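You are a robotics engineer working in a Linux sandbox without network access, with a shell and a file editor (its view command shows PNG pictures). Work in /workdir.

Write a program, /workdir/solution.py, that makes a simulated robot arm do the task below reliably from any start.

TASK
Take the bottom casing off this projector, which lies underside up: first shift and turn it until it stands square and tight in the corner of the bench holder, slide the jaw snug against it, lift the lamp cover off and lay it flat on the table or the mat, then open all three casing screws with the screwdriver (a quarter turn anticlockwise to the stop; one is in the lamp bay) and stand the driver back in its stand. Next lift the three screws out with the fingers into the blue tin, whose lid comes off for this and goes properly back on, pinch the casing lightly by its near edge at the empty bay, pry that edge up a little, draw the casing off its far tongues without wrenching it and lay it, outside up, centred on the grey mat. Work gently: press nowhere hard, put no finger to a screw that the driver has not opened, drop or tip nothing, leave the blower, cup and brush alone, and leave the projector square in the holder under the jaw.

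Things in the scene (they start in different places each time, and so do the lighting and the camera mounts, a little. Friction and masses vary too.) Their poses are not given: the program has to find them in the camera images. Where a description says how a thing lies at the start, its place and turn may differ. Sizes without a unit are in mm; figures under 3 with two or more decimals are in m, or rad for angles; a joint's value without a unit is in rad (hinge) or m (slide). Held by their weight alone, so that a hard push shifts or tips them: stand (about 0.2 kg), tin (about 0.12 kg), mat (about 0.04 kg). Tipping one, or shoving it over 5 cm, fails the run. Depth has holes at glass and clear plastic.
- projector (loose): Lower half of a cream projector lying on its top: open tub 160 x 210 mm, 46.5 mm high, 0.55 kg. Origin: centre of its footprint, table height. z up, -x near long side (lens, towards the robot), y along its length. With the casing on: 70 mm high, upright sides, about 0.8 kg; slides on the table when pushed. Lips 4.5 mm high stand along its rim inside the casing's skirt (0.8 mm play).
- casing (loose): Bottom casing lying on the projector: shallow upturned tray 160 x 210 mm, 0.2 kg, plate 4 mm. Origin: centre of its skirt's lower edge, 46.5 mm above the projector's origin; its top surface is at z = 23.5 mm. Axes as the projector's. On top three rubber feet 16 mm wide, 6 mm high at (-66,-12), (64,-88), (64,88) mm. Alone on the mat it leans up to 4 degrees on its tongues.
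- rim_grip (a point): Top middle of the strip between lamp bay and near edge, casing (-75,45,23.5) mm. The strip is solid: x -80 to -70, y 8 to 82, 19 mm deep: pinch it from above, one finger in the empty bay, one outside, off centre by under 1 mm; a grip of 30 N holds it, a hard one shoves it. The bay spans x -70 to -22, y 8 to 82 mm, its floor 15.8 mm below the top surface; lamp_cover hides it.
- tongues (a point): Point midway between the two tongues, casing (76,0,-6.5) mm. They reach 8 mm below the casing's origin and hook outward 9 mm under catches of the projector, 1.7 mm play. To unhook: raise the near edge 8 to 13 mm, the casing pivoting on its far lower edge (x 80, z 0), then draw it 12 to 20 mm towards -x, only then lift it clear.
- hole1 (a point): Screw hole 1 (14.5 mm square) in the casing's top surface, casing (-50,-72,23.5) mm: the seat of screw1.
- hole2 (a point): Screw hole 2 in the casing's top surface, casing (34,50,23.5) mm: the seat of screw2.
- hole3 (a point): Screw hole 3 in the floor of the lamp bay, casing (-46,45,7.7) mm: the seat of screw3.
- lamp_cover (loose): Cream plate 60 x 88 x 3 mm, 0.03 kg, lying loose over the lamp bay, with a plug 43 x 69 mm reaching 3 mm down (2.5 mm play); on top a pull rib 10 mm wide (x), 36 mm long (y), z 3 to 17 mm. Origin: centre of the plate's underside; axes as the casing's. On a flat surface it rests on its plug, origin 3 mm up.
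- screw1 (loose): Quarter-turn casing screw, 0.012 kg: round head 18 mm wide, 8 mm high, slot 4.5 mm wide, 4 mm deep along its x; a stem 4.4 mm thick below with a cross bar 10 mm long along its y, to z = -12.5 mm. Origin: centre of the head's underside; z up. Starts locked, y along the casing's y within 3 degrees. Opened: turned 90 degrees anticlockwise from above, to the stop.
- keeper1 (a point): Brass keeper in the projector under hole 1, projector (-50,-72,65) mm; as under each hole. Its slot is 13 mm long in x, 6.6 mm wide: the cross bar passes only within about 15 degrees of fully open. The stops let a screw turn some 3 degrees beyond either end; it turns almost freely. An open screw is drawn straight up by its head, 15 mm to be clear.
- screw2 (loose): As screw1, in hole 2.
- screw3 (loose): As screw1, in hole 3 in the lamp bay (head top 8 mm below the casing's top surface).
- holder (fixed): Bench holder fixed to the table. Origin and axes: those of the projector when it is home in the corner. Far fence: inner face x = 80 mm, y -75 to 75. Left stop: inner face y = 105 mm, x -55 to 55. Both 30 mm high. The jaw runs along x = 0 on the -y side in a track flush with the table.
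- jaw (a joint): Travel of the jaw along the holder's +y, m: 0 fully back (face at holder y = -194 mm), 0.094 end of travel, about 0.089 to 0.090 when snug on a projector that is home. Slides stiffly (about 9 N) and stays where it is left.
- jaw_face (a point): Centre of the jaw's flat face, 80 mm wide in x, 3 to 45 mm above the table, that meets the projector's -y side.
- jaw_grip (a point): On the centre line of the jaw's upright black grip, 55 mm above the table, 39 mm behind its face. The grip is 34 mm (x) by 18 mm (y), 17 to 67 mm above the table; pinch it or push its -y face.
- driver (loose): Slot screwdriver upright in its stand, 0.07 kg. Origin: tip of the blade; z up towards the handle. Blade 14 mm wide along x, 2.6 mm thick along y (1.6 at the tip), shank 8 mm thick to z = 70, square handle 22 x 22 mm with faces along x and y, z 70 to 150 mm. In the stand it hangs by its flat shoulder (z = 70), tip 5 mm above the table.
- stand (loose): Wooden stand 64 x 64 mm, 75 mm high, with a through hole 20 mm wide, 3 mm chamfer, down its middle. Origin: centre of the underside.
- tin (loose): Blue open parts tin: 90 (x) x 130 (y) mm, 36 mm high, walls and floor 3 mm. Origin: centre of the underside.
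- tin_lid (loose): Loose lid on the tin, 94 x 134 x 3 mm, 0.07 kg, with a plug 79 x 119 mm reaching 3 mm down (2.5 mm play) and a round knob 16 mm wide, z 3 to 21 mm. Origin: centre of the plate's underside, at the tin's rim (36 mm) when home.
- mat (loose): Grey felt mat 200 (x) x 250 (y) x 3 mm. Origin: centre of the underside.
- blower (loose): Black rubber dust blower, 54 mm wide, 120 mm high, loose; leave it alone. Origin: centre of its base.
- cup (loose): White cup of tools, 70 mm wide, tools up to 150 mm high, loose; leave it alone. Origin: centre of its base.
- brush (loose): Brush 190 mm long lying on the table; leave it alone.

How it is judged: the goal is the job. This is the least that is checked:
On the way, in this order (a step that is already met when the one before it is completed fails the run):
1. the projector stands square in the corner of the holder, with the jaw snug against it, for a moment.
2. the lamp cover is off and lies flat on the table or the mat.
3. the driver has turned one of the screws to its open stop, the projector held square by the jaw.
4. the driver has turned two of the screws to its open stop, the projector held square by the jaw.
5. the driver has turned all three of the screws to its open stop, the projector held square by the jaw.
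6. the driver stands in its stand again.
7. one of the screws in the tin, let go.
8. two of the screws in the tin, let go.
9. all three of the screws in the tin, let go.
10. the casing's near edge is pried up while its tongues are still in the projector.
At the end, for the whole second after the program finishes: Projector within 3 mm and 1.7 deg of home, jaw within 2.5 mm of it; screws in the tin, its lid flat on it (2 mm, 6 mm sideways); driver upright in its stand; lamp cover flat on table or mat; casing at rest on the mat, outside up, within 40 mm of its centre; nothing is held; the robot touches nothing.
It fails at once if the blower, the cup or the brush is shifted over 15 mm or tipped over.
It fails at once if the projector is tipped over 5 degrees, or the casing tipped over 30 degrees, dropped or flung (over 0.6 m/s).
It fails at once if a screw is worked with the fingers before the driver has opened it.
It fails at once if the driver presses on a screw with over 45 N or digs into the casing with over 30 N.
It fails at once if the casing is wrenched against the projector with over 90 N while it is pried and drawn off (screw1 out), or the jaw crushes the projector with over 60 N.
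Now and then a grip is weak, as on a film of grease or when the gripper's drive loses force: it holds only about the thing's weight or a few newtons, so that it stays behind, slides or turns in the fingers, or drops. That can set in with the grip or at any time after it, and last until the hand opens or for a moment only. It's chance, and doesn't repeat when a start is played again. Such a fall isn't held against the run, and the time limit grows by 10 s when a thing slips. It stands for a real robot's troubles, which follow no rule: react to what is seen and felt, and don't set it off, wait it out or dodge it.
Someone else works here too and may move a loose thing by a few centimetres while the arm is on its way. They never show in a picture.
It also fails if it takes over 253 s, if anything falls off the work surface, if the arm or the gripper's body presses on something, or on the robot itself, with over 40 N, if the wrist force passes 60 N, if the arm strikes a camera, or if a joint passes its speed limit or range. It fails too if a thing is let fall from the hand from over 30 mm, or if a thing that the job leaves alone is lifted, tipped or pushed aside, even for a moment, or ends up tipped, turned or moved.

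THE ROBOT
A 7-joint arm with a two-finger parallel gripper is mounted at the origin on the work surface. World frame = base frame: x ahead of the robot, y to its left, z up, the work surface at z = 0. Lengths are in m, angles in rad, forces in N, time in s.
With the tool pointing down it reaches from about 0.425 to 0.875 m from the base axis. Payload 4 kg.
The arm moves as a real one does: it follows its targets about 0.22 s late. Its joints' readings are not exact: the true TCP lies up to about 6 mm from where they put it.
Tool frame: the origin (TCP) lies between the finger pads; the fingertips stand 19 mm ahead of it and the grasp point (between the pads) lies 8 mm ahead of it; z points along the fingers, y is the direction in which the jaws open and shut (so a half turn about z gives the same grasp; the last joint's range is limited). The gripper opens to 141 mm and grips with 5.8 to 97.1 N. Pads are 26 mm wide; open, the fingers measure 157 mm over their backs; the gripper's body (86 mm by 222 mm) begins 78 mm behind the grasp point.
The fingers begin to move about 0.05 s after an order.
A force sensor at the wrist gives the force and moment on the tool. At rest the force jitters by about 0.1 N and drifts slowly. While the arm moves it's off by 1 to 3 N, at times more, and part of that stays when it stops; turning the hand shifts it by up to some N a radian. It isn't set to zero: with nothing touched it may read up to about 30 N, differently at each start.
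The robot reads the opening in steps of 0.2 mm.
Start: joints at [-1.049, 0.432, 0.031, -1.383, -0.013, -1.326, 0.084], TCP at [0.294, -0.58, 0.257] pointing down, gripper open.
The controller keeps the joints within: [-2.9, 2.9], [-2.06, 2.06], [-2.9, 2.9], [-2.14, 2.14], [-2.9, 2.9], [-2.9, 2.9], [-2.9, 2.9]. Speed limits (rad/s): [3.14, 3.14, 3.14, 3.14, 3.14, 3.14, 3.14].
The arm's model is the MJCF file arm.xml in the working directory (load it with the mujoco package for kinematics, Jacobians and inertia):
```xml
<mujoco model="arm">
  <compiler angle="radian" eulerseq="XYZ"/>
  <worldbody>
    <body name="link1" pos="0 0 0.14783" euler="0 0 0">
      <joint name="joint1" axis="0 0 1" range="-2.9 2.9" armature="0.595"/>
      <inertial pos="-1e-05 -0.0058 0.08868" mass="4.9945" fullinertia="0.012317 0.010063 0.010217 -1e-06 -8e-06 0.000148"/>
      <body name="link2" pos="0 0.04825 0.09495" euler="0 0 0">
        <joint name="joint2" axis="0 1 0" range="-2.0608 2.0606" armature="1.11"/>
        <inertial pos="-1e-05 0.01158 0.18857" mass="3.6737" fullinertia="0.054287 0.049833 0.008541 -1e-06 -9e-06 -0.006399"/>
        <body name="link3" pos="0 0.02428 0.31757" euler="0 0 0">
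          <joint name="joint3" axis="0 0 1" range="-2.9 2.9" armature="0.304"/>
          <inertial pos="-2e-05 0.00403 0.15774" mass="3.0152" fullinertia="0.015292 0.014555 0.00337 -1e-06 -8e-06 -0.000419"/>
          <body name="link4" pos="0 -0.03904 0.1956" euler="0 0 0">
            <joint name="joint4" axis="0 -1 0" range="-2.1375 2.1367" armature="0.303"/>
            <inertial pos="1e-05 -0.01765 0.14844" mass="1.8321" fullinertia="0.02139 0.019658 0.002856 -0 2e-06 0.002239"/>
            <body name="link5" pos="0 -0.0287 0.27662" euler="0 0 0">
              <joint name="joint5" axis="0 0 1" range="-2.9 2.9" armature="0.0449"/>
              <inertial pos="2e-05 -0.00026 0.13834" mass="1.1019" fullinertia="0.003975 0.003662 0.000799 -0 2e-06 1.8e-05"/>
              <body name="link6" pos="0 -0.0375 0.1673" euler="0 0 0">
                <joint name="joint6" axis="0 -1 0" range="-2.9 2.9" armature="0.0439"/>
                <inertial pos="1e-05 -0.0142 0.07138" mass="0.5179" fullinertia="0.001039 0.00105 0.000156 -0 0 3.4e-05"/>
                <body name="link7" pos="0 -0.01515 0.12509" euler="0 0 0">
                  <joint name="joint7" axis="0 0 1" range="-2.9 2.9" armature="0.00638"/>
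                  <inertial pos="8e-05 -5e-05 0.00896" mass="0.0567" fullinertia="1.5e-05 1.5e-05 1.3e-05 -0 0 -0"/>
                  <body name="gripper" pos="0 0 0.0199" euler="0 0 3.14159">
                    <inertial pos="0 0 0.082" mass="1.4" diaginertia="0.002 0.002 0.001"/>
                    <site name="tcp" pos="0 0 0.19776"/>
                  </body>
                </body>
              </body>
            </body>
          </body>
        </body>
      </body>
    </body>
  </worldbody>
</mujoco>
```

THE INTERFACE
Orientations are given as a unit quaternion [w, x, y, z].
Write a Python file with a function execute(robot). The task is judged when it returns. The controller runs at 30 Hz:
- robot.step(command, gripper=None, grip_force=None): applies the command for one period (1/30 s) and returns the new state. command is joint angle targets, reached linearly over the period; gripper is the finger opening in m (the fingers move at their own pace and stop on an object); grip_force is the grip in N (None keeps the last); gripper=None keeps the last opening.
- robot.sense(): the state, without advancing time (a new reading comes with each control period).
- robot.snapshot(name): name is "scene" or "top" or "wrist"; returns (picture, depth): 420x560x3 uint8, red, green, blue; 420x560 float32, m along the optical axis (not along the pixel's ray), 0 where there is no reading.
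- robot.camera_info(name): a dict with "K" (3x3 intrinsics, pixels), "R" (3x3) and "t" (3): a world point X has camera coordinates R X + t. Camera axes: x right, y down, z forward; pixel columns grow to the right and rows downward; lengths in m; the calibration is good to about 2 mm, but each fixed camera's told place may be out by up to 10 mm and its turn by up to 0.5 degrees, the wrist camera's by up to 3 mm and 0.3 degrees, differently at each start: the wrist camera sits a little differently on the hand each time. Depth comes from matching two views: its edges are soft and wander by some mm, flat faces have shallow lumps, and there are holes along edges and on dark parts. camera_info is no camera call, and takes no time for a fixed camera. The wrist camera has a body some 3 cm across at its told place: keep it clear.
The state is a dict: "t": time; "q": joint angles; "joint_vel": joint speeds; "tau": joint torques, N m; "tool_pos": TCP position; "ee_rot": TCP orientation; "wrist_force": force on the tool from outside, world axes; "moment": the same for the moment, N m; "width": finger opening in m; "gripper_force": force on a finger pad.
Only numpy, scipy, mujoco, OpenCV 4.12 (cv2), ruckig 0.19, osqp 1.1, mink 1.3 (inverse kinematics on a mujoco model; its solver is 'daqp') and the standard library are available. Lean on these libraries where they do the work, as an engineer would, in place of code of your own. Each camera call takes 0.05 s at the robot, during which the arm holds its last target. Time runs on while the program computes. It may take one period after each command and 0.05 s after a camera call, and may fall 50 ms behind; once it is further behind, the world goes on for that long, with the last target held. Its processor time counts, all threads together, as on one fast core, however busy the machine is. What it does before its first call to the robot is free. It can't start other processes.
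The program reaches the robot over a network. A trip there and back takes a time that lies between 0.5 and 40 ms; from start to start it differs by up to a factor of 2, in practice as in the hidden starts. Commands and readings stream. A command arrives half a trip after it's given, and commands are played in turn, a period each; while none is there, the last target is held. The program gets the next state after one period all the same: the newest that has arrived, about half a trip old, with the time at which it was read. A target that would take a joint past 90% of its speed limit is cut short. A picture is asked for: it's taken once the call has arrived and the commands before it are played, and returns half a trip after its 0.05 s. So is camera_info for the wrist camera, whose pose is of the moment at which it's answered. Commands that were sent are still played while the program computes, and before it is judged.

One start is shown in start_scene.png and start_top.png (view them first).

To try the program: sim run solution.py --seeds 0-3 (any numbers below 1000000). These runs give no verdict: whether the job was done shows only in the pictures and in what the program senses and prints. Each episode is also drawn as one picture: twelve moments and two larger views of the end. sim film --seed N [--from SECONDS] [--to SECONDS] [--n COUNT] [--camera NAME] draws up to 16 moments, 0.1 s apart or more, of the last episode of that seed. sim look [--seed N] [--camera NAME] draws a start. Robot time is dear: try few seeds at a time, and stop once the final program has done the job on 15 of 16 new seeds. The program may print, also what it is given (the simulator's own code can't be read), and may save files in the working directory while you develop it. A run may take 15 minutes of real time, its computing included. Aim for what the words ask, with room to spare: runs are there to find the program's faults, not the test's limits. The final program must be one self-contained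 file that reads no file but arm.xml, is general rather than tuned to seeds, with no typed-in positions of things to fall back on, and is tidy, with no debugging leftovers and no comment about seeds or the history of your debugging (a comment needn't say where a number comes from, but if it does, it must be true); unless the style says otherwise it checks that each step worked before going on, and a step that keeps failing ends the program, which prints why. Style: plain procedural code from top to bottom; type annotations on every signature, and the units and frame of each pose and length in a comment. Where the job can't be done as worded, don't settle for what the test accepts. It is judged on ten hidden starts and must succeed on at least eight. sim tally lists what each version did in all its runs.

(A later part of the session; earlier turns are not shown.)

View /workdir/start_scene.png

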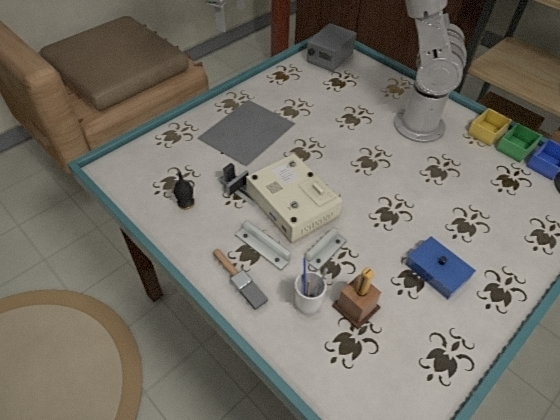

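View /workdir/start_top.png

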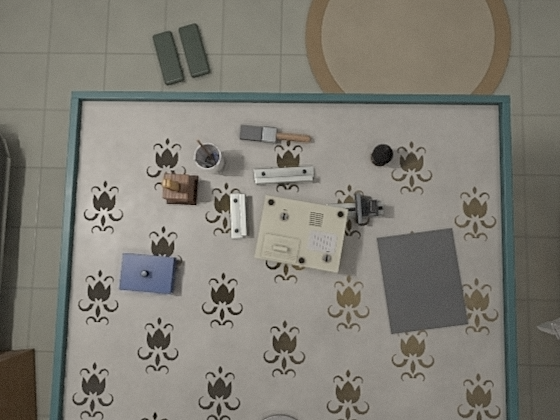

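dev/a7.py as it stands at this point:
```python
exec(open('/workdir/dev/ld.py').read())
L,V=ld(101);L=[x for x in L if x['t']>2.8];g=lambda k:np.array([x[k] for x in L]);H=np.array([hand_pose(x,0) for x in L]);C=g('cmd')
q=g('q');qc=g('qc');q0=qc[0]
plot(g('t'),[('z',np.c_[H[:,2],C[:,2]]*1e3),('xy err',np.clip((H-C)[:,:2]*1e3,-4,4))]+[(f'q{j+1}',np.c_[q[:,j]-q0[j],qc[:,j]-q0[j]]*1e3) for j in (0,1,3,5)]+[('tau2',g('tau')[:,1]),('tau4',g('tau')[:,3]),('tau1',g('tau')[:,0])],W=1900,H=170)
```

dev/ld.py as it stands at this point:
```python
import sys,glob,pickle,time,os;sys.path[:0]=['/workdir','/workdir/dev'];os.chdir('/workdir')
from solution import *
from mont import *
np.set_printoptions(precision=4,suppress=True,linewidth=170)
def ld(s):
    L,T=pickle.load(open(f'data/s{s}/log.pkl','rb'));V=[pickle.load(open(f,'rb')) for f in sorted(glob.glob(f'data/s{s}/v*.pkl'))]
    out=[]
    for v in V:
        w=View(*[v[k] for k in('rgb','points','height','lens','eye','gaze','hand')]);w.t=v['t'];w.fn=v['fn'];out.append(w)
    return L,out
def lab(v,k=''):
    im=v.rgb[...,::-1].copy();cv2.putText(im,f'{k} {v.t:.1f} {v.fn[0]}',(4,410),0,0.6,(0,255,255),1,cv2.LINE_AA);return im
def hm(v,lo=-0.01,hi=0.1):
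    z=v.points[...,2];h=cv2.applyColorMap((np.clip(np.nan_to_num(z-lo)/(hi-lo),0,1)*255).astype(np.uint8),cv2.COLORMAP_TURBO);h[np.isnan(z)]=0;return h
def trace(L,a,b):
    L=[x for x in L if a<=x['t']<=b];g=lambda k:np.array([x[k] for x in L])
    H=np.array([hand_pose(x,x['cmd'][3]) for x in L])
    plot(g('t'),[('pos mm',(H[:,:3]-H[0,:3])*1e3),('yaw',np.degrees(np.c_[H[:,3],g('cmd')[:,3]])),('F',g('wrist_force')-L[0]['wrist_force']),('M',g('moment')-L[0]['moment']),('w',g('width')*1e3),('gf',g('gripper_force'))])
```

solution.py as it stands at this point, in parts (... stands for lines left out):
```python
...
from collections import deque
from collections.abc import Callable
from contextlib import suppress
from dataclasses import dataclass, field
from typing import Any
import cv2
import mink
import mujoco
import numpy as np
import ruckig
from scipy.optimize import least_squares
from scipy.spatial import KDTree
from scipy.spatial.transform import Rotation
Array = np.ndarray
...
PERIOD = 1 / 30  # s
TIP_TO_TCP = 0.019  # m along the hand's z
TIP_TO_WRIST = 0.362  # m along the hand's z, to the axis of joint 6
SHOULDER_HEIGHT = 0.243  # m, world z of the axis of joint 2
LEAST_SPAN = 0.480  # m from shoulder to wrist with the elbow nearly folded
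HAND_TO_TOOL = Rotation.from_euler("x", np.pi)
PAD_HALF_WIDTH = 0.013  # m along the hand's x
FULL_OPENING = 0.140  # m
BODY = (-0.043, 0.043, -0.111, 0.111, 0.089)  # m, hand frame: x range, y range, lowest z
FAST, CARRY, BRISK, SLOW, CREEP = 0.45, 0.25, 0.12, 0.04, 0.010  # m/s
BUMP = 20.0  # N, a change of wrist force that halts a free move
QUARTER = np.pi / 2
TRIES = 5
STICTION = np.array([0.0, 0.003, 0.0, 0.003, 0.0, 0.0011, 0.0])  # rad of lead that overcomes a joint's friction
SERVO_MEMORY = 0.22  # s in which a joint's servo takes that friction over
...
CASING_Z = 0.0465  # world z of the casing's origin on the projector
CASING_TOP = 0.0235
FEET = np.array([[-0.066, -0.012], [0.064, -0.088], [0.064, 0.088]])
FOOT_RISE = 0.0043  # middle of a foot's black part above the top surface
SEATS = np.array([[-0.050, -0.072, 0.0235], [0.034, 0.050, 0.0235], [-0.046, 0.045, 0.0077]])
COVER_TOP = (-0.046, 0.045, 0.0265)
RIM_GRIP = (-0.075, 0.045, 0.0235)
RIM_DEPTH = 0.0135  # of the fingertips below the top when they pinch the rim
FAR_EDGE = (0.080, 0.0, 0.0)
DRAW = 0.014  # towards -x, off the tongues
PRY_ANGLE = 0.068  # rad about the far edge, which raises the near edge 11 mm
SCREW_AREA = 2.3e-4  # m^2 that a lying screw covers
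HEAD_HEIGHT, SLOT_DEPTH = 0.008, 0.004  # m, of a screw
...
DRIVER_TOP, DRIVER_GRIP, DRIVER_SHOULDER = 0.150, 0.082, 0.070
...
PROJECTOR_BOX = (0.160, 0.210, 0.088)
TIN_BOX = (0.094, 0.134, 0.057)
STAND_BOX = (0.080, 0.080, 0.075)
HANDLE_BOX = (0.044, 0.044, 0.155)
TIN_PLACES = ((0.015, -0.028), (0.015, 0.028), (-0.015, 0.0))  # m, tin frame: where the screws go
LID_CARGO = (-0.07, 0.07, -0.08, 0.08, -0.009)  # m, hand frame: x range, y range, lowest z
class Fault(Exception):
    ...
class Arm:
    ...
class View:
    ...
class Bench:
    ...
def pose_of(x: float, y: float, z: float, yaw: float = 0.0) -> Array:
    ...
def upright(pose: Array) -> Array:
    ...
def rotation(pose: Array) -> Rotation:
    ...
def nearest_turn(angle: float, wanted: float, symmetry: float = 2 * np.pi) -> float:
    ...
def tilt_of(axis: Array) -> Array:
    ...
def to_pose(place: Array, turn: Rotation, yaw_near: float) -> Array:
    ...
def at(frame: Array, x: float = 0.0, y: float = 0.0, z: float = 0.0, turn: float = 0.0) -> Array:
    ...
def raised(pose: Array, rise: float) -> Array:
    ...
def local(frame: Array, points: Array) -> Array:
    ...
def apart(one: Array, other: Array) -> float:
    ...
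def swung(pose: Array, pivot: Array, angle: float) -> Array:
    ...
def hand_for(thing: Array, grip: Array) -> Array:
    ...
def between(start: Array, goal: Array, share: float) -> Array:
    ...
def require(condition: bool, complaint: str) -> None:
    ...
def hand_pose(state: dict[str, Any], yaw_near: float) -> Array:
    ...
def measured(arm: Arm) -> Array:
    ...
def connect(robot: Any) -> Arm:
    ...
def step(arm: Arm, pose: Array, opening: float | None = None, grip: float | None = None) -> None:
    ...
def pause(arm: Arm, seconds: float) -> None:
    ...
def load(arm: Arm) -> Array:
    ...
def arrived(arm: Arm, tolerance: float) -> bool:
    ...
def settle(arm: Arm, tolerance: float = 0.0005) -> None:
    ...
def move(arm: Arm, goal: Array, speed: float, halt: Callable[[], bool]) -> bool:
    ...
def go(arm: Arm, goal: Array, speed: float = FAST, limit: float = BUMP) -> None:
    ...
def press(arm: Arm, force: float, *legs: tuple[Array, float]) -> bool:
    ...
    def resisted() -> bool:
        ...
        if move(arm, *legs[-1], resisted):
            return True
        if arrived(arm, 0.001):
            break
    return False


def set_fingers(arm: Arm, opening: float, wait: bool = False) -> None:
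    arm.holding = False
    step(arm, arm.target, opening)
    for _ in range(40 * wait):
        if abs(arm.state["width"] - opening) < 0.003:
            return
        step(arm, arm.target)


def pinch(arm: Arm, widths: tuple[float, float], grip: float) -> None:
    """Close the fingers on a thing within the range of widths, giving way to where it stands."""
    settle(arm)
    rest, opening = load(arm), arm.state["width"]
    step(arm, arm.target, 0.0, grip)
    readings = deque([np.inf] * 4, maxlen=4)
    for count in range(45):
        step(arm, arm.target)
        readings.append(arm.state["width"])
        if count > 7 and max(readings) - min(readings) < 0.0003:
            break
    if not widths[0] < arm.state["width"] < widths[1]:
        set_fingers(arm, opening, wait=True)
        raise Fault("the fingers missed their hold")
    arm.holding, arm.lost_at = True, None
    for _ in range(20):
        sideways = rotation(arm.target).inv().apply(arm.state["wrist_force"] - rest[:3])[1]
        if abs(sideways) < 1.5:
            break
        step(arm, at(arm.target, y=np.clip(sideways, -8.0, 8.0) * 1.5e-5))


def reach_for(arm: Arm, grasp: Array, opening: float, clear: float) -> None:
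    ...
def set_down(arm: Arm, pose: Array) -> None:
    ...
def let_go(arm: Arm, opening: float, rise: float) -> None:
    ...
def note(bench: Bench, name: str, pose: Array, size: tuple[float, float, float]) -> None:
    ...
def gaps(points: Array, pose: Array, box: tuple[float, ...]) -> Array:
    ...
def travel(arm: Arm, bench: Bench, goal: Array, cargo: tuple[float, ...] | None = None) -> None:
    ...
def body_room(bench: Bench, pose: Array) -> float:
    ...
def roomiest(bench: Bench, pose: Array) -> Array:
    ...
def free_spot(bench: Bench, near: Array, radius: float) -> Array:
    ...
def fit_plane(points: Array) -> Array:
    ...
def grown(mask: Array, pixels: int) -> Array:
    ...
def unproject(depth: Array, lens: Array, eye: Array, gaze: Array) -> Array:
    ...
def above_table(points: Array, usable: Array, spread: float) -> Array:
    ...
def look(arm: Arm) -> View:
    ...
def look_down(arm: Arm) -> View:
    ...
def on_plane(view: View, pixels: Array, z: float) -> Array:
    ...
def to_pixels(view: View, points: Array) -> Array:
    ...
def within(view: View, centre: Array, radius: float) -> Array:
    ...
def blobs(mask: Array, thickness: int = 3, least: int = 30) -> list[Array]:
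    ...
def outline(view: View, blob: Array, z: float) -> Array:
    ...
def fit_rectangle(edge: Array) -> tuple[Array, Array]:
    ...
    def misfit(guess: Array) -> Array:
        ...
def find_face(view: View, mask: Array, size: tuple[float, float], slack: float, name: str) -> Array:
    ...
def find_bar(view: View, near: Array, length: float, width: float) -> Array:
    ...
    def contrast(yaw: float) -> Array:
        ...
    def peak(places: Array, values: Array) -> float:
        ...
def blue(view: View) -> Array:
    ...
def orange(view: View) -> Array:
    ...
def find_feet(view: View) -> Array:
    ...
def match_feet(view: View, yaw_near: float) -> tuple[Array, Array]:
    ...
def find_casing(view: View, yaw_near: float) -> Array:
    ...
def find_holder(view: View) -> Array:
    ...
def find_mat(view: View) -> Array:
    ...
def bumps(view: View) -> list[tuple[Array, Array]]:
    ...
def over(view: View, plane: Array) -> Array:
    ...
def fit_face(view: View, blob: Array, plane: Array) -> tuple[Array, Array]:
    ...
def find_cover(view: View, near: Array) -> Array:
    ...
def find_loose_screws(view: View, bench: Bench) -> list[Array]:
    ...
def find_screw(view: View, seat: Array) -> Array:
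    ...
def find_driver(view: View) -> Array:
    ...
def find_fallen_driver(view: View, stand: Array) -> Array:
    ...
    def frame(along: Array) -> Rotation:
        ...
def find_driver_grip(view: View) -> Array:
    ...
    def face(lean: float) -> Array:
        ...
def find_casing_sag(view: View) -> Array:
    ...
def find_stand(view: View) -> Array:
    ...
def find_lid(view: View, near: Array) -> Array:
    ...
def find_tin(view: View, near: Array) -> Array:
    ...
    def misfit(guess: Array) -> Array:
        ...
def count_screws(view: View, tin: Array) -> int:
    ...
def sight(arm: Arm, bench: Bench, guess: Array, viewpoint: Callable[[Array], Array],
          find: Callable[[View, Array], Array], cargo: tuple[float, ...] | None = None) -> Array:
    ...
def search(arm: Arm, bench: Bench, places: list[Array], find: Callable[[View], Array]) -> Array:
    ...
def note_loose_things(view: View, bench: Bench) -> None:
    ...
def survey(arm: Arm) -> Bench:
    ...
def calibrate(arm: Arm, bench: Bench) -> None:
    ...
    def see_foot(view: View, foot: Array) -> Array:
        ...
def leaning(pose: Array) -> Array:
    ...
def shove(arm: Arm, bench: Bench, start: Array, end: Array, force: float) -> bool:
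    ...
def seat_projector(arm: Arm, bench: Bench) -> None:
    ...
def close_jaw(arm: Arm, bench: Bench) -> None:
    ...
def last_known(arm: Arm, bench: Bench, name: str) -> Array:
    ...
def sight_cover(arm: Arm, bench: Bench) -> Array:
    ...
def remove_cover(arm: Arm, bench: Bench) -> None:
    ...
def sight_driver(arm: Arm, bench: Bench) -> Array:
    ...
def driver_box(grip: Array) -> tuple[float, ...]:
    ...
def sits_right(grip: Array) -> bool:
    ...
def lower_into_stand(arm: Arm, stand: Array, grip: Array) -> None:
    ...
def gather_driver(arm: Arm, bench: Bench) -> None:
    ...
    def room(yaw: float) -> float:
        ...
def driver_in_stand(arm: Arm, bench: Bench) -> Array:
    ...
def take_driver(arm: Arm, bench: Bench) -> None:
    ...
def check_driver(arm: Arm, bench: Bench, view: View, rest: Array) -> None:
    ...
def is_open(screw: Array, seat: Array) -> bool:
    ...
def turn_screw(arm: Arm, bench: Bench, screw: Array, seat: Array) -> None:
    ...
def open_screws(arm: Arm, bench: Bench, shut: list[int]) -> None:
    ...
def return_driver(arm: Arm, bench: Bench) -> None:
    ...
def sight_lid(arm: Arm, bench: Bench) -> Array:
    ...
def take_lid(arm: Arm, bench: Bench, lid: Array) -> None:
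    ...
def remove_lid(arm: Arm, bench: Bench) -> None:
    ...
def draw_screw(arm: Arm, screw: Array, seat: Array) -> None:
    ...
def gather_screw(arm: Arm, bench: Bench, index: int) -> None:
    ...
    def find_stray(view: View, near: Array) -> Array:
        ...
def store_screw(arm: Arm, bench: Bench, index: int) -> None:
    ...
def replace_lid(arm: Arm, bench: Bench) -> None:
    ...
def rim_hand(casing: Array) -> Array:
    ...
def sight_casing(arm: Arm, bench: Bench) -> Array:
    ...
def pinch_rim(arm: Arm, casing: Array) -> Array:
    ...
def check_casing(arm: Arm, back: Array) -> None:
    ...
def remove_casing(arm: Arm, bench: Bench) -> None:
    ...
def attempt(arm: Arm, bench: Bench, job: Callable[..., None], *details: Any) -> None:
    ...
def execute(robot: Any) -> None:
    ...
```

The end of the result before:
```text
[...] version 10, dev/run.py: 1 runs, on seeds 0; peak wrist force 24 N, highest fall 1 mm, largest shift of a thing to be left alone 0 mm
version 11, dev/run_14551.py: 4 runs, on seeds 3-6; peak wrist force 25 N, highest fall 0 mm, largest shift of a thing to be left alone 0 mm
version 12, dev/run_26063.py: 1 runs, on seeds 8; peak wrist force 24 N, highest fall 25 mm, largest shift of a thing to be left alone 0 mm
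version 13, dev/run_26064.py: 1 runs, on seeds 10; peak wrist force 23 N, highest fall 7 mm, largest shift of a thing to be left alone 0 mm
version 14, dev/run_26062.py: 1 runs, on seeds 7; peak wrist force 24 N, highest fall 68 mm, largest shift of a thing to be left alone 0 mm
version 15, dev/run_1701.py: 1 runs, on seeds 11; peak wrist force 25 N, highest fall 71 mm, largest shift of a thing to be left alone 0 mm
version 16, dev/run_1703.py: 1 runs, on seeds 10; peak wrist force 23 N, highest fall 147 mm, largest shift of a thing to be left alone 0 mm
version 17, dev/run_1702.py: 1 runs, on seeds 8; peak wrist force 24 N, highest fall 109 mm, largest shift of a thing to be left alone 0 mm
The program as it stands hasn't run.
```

```bash
cd /workdir && ls data | head -50 && cat > /tmp/gf.py <<'E'
exec(open('/workdir/dev/ld.py').read())
for s in (0,3,4,5,6,7,8,10,11):
    try: L,T=pickle.load(open(f'data/s{s}/log.pkl','rb'))
    except Exception as e: print(s,e);continue
    i=0;print('seed',s)
    while i<len(L)-1:
        if 'pinch' in L[i]['fn'] and 'pinch' not in L[i+1]['fn']:
            j=i+1
            while j<len(L) and 'set_fingers' not in L[j]['fn'] and L[j]['width']>0.002: j+=1
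            g=np.array([x['gripper_force'] for x in L[i:j]])
            low=np.nonzero(g<0.75*g.max())[0]
            print('  ',[f for f in L[i]['fn'] if f not in('step','pinch','settle')][0],'t %.1f dur %.1f first %.1f max %.1f min %.1f'%(L[i]['t'],len(g)/30,g[0],g.max(),g.min()), 'low at %.2f n %d'%(low[0]/30,len(low)) if len(low) else '', 'LOST' if j<len(L) and L[j]['width']<=0.002 else '')
        i+=1
E
python /tmp/gf.py
```

```text
p0.pkl
p1.pkl
s0
s10
s100
s101
s11
s3
s4
s5
s6
s7
s8
top_1799218615495204534.pkl
top_1799218615740426985.pkl
top_1799218616009367176.pkl
top_1799218616182596766.pkl
top_1799218619433923119.pkl
top_1799218619577201263.pkl
top_1799218621364002643.pkl
top_1799218621511197815.pkl
top_1799218624217870998.pkl
top_1799218624618029276.pkl
top_1799218626205859741.pkl
top_1799218626526280229.pkl
top_1799218629073339385.pkl
top_1799218629599377812.pkl
top_1799218630900274199.pkl
top_1799218632042590040.pkl
top_1799218633867290010.pkl
top_1799218634184748469.pkl
top_1799218635689057934.pkl
top_1799218637304427482.pkl
top_1799218638158424017.pkl
top_1799218638647003444.pkl
top_1799218639794749996.pkl
top_1799218641119732965.pkl
seed 0
   remove_cover t 36.6 dur 3.9 first 25.0 max 25.0 min 25.0  
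   take_driver t 47.7 dur 36.7 first 45.0 max 45.0 min 45.0  
   take_lid t 91.0 dur 3.2 first 35.0 max 35.0 min 35.0  
   draw_screw t 99.3 dur 0.7 first 25.0 max 25.0 min 0.0 low at 0.07 n 18 LOST
   draw_screw t 103.1 dur 7.9 first 25.0 max 25.0 min 25.0  
   draw_screw t 116.2 dur 7.0 first 25.0 max 25.0 min 25.0  
   draw_screw t 128.7 dur 7.3 first 25.0 max 25.0 min 25.0  
   take_lid t 139.8 dur 5.0 first 35.0 max 35.0 min 35.0  
   pinch_rim t 153.5 dur 8.2 first 30.0 max 30.5 min 30.0  
seed 3
   remove_cover t 37.4 dur 3.9 first 25.0 max 25.0 min 25.0  
   take_driver t 47.9 dur 35.4 first 45.0 max 45.0 min 45.0  
   take_lid t 89.4 dur 3.3 first 35.0 max 35.0 min 35.0  
   draw_screw t 97.6 dur 6.4 first 25.0 max 25.0 min 25.0  
   draw_screw t 108.9 dur 6.3 first 25.0 max 25.0 min 25.0  
   draw_screw t 120.4 dur 5.7 first 25.0 max 25.0 min 0.9 low at 0.10 n 168 
   take_lid t 140.1 dur 6.0 first 35.0 max 35.0 min 35.0  
   pinch_rim t 156.8 dur 3.5 first 30.0 max 30.0 min 0.0 low at 2.80 n 21 LOST
   pinch_rim t 166.9 dur 5.3 first 30.0 max 30.7 min 30.0  
seed 4
   remove_cover t 36.5 dur 0.5 first 25.0 max 25.0 min 0.0 low at 0.07 n 13 LOST
   remove_cover t 40.2 dur 3.8 first 25.0 max 25.0 min 25.0  
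   take_driver t 51.1 dur 35.9 first 45.0 max 45.0 min 45.0  
   take_lid t 93.1 dur 4.6 first 35.0 max 35.0 min 35.0  
   draw_screw t 102.1 dur 6.6 first 25.0 max 25.0 min 25.0  
   draw_screw t 114.2 dur 5.8 first 25.0 max 25.0 min 25.0  
   draw_screw t 125.4 dur 5.9 first 25.0 max 25.0 min 25.0  
   take_lid t 135.6 dur 0.8 first 35.0 max 35.0 min 0.0 low at 0.10 n 20 LOST
   take_lid t 140.9 dur 5.1 first 35.0 max 35.0 min 35.0  
   pinch_rim t 154.3 dur 8.3 first 30.0 max 31.3 min 30.0  
seed 5
   remove_cover t 37.6 dur 3.8 first 25.0 max 25.0 min 25.0  
   take_driver t 48.0 dur 35.8 first 45.0 max 45.0 min 45.0  
   take_lid t 90.1 dur 3.3 first 35.0 max 35.0 min 35.0  
   draw_screw t 98.3 dur 6.0 first 25.0 max 25.0 min 25.0  
   draw_screw t 109.4 dur 6.5 first 25.0 max 25.0 min 25.0  
   draw_screw t 121.3 dur 6.9 first 25.0 max 25.0 min 25.0  
   take_lid t 140.6 dur 5.8 first 35.0 max 35.0 min 35.0  
   pinch_rim t 154.6 dur 6.3 first 30.0 max 30.8 min 30.0  
   pinch_rim t 168.0 dur 5.1 first 30.0 max 30.1 min 30.0  
seed 6
   remove_cover t 38.6 dur 3.7 first 25.0 max 25.0 min 25.0  
   take_driver t 49.6 dur 35.4 first 45.0 max 45.0 min 45.0  
   take_lid t 92.0 dur 5.1 first 35.0 max 35.0 min 35.0  
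   draw_screw t 102.9 dur 5.2 first 25.0 max 25.0 min 25.0  
   draw_screw t 112.8 dur 6.6 first 25.0 max 25.0 min 25.0  
   draw_screw t 124.5 dur 6.9 first 25.0 max 25.0 min 16.7 low at 0.07 n 206 
   take_lid t 137.1 dur 6.3 first 35.0 max 35.0 min 35.0  
   pinch_rim t 151.2 dur 8.4 first 30.0 max 30.9 min 17.7 low at 8.10 n 9 
seed 7
   remove_cover t 36.6 dur 4.0 first 25.0 max 25.0 min 25.0  
   take_driver t 47.5 dur 2.9 first 45.0 max 45.0 min 0.0 low at 2.43 n 15 LOST
   gather_driver t 67.0 dur 14.6 first 44.9 max 44.9 min 44.9  
   take_driver t 90.1 dur 37.8 first 45.0 max 45.0 min 45.0  
   take_lid t 134.2 dur 3.3 first 35.0 max 35.0 min 35.0  
   draw_screw t 142.2 dur 3.0 first 25.0 max 25.0 min 0.0 low at 2.53 n 14 LOST
   draw_screw t 150.3 dur 5.6 first 25.0 max 25.0 min 25.0  
   draw_screw t 160.7 dur 5.9 first 25.0 max 25.0 min 25.0  
   take_lid t 170.3 dur 5.0 first 35.0 max 35.0 min 35.0  
   pinch_rim t 183.1 dur 8.2 first 30.0 max 30.4 min 30.0  
seed 8
   remove_cover t 37.1 dur 4.0 first 25.0 max 25.0 min 25.0  
   take_driver t 47.9 dur 36.4 first 45.0 max 45.0 min 45.0  
   take_lid t 90.7 dur 0.8 first 35.0 max 35.0 min 0.0 low at 0.10 n 20 LOST
   take_lid t 96.9 dur 1.8 first 35.0 max 35.0 min 0.0 low at 0.10 n 51 LOST
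   take_lid t 104.6 dur 3.3 first 35.0 max 35.0 min 35.0  
   draw_screw t 113.2 dur 2.6 first 25.0 max 25.0 min 0.0 low at 2.13 n 14 LOST
   gather_screw t 124.3 dur 6.2 first 29.4 max 29.4 min 27.1  
   draw_screw t 135.6 dur 5.9 first 25.0 max 25.0 min 25.0  
   draw_screw t 146.8 dur 6.2 first 25.0 max 25.0 min 25.0  
   take_lid t 157.0 dur 0.8 first 35.0 max 35.0 min 0.0 low at 0.10 n 20 LOST
   take_lid t 161.9 dur 5.5 first 35.0 max 35.0 min 35.0  
   pinch_rim t 175.3 dur 5.8 first 30.0 max 30.1 min 0.0 low at 5.37 n 13 LOST
   pinch_rim t 188.7 dur 4.8 first 30.0 max 30.1 min 30.0  
seed 10
   remove_cover t 37.0 dur 4.0 first 25.0 max 25.0 min 25.0  
   take_driver t 47.9 dur 29.4 first 45.0 max 45.1 min 0.0 low at 6.97 n 70 LOST
   gather_driver t 102.1 dur 14.1 first 45.0 max 45.0 min 45.0  
   take_lid t 126.1 dur 3.4 first 35.0 max 35.0 min 35.0  
   draw_screw t 134.8 dur 6.5 first 25.0 max 31.3 min 2.5 low at 1.17 n 2 
   draw_screw t 145.6 dur 6.3 first 25.0 max 25.0 min 25.0  
   draw_screw t 157.0 dur 5.7 first 25.0 max 25.0 min 25.0  
   take_lid t 166.8 dur 2.4 first 35.0 max 35.0 min 0.0 low at 1.90 n 14 LOST
seed 11
   remove_cover t 37.7 dur 5.0 first 25.0 max 25.0 min 25.0  
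   take_driver t 49.6 dur 5.4 first 45.0 max 45.0 min 0.1 low at 2.87 n 3 
   check_driver t 56.6 dur 35.0 first 45.0 max 45.0 min 45.0  
   take_lid t 98.3 dur 5.3 first 35.0 max 35.0 min 35.0  
   draw_screw t 109.0 dur 2.8 first 25.0 max 25.0 min 0.0 low at 2.33 n 14 LOST
   draw_screw t 121.3 dur 5.7 first 25.0 max 25.0 min 25.0  
   draw_screw t 132.1 dur 5.7 first 25.0 max 25.0 min 25.0  
   take_lid t 143.6 dur 6.0 first 35.0 max 35.0 min 35.0  
   pinch_rim t 157.3 dur 8.2 first 30.0 max 30.1 min 30.0
```

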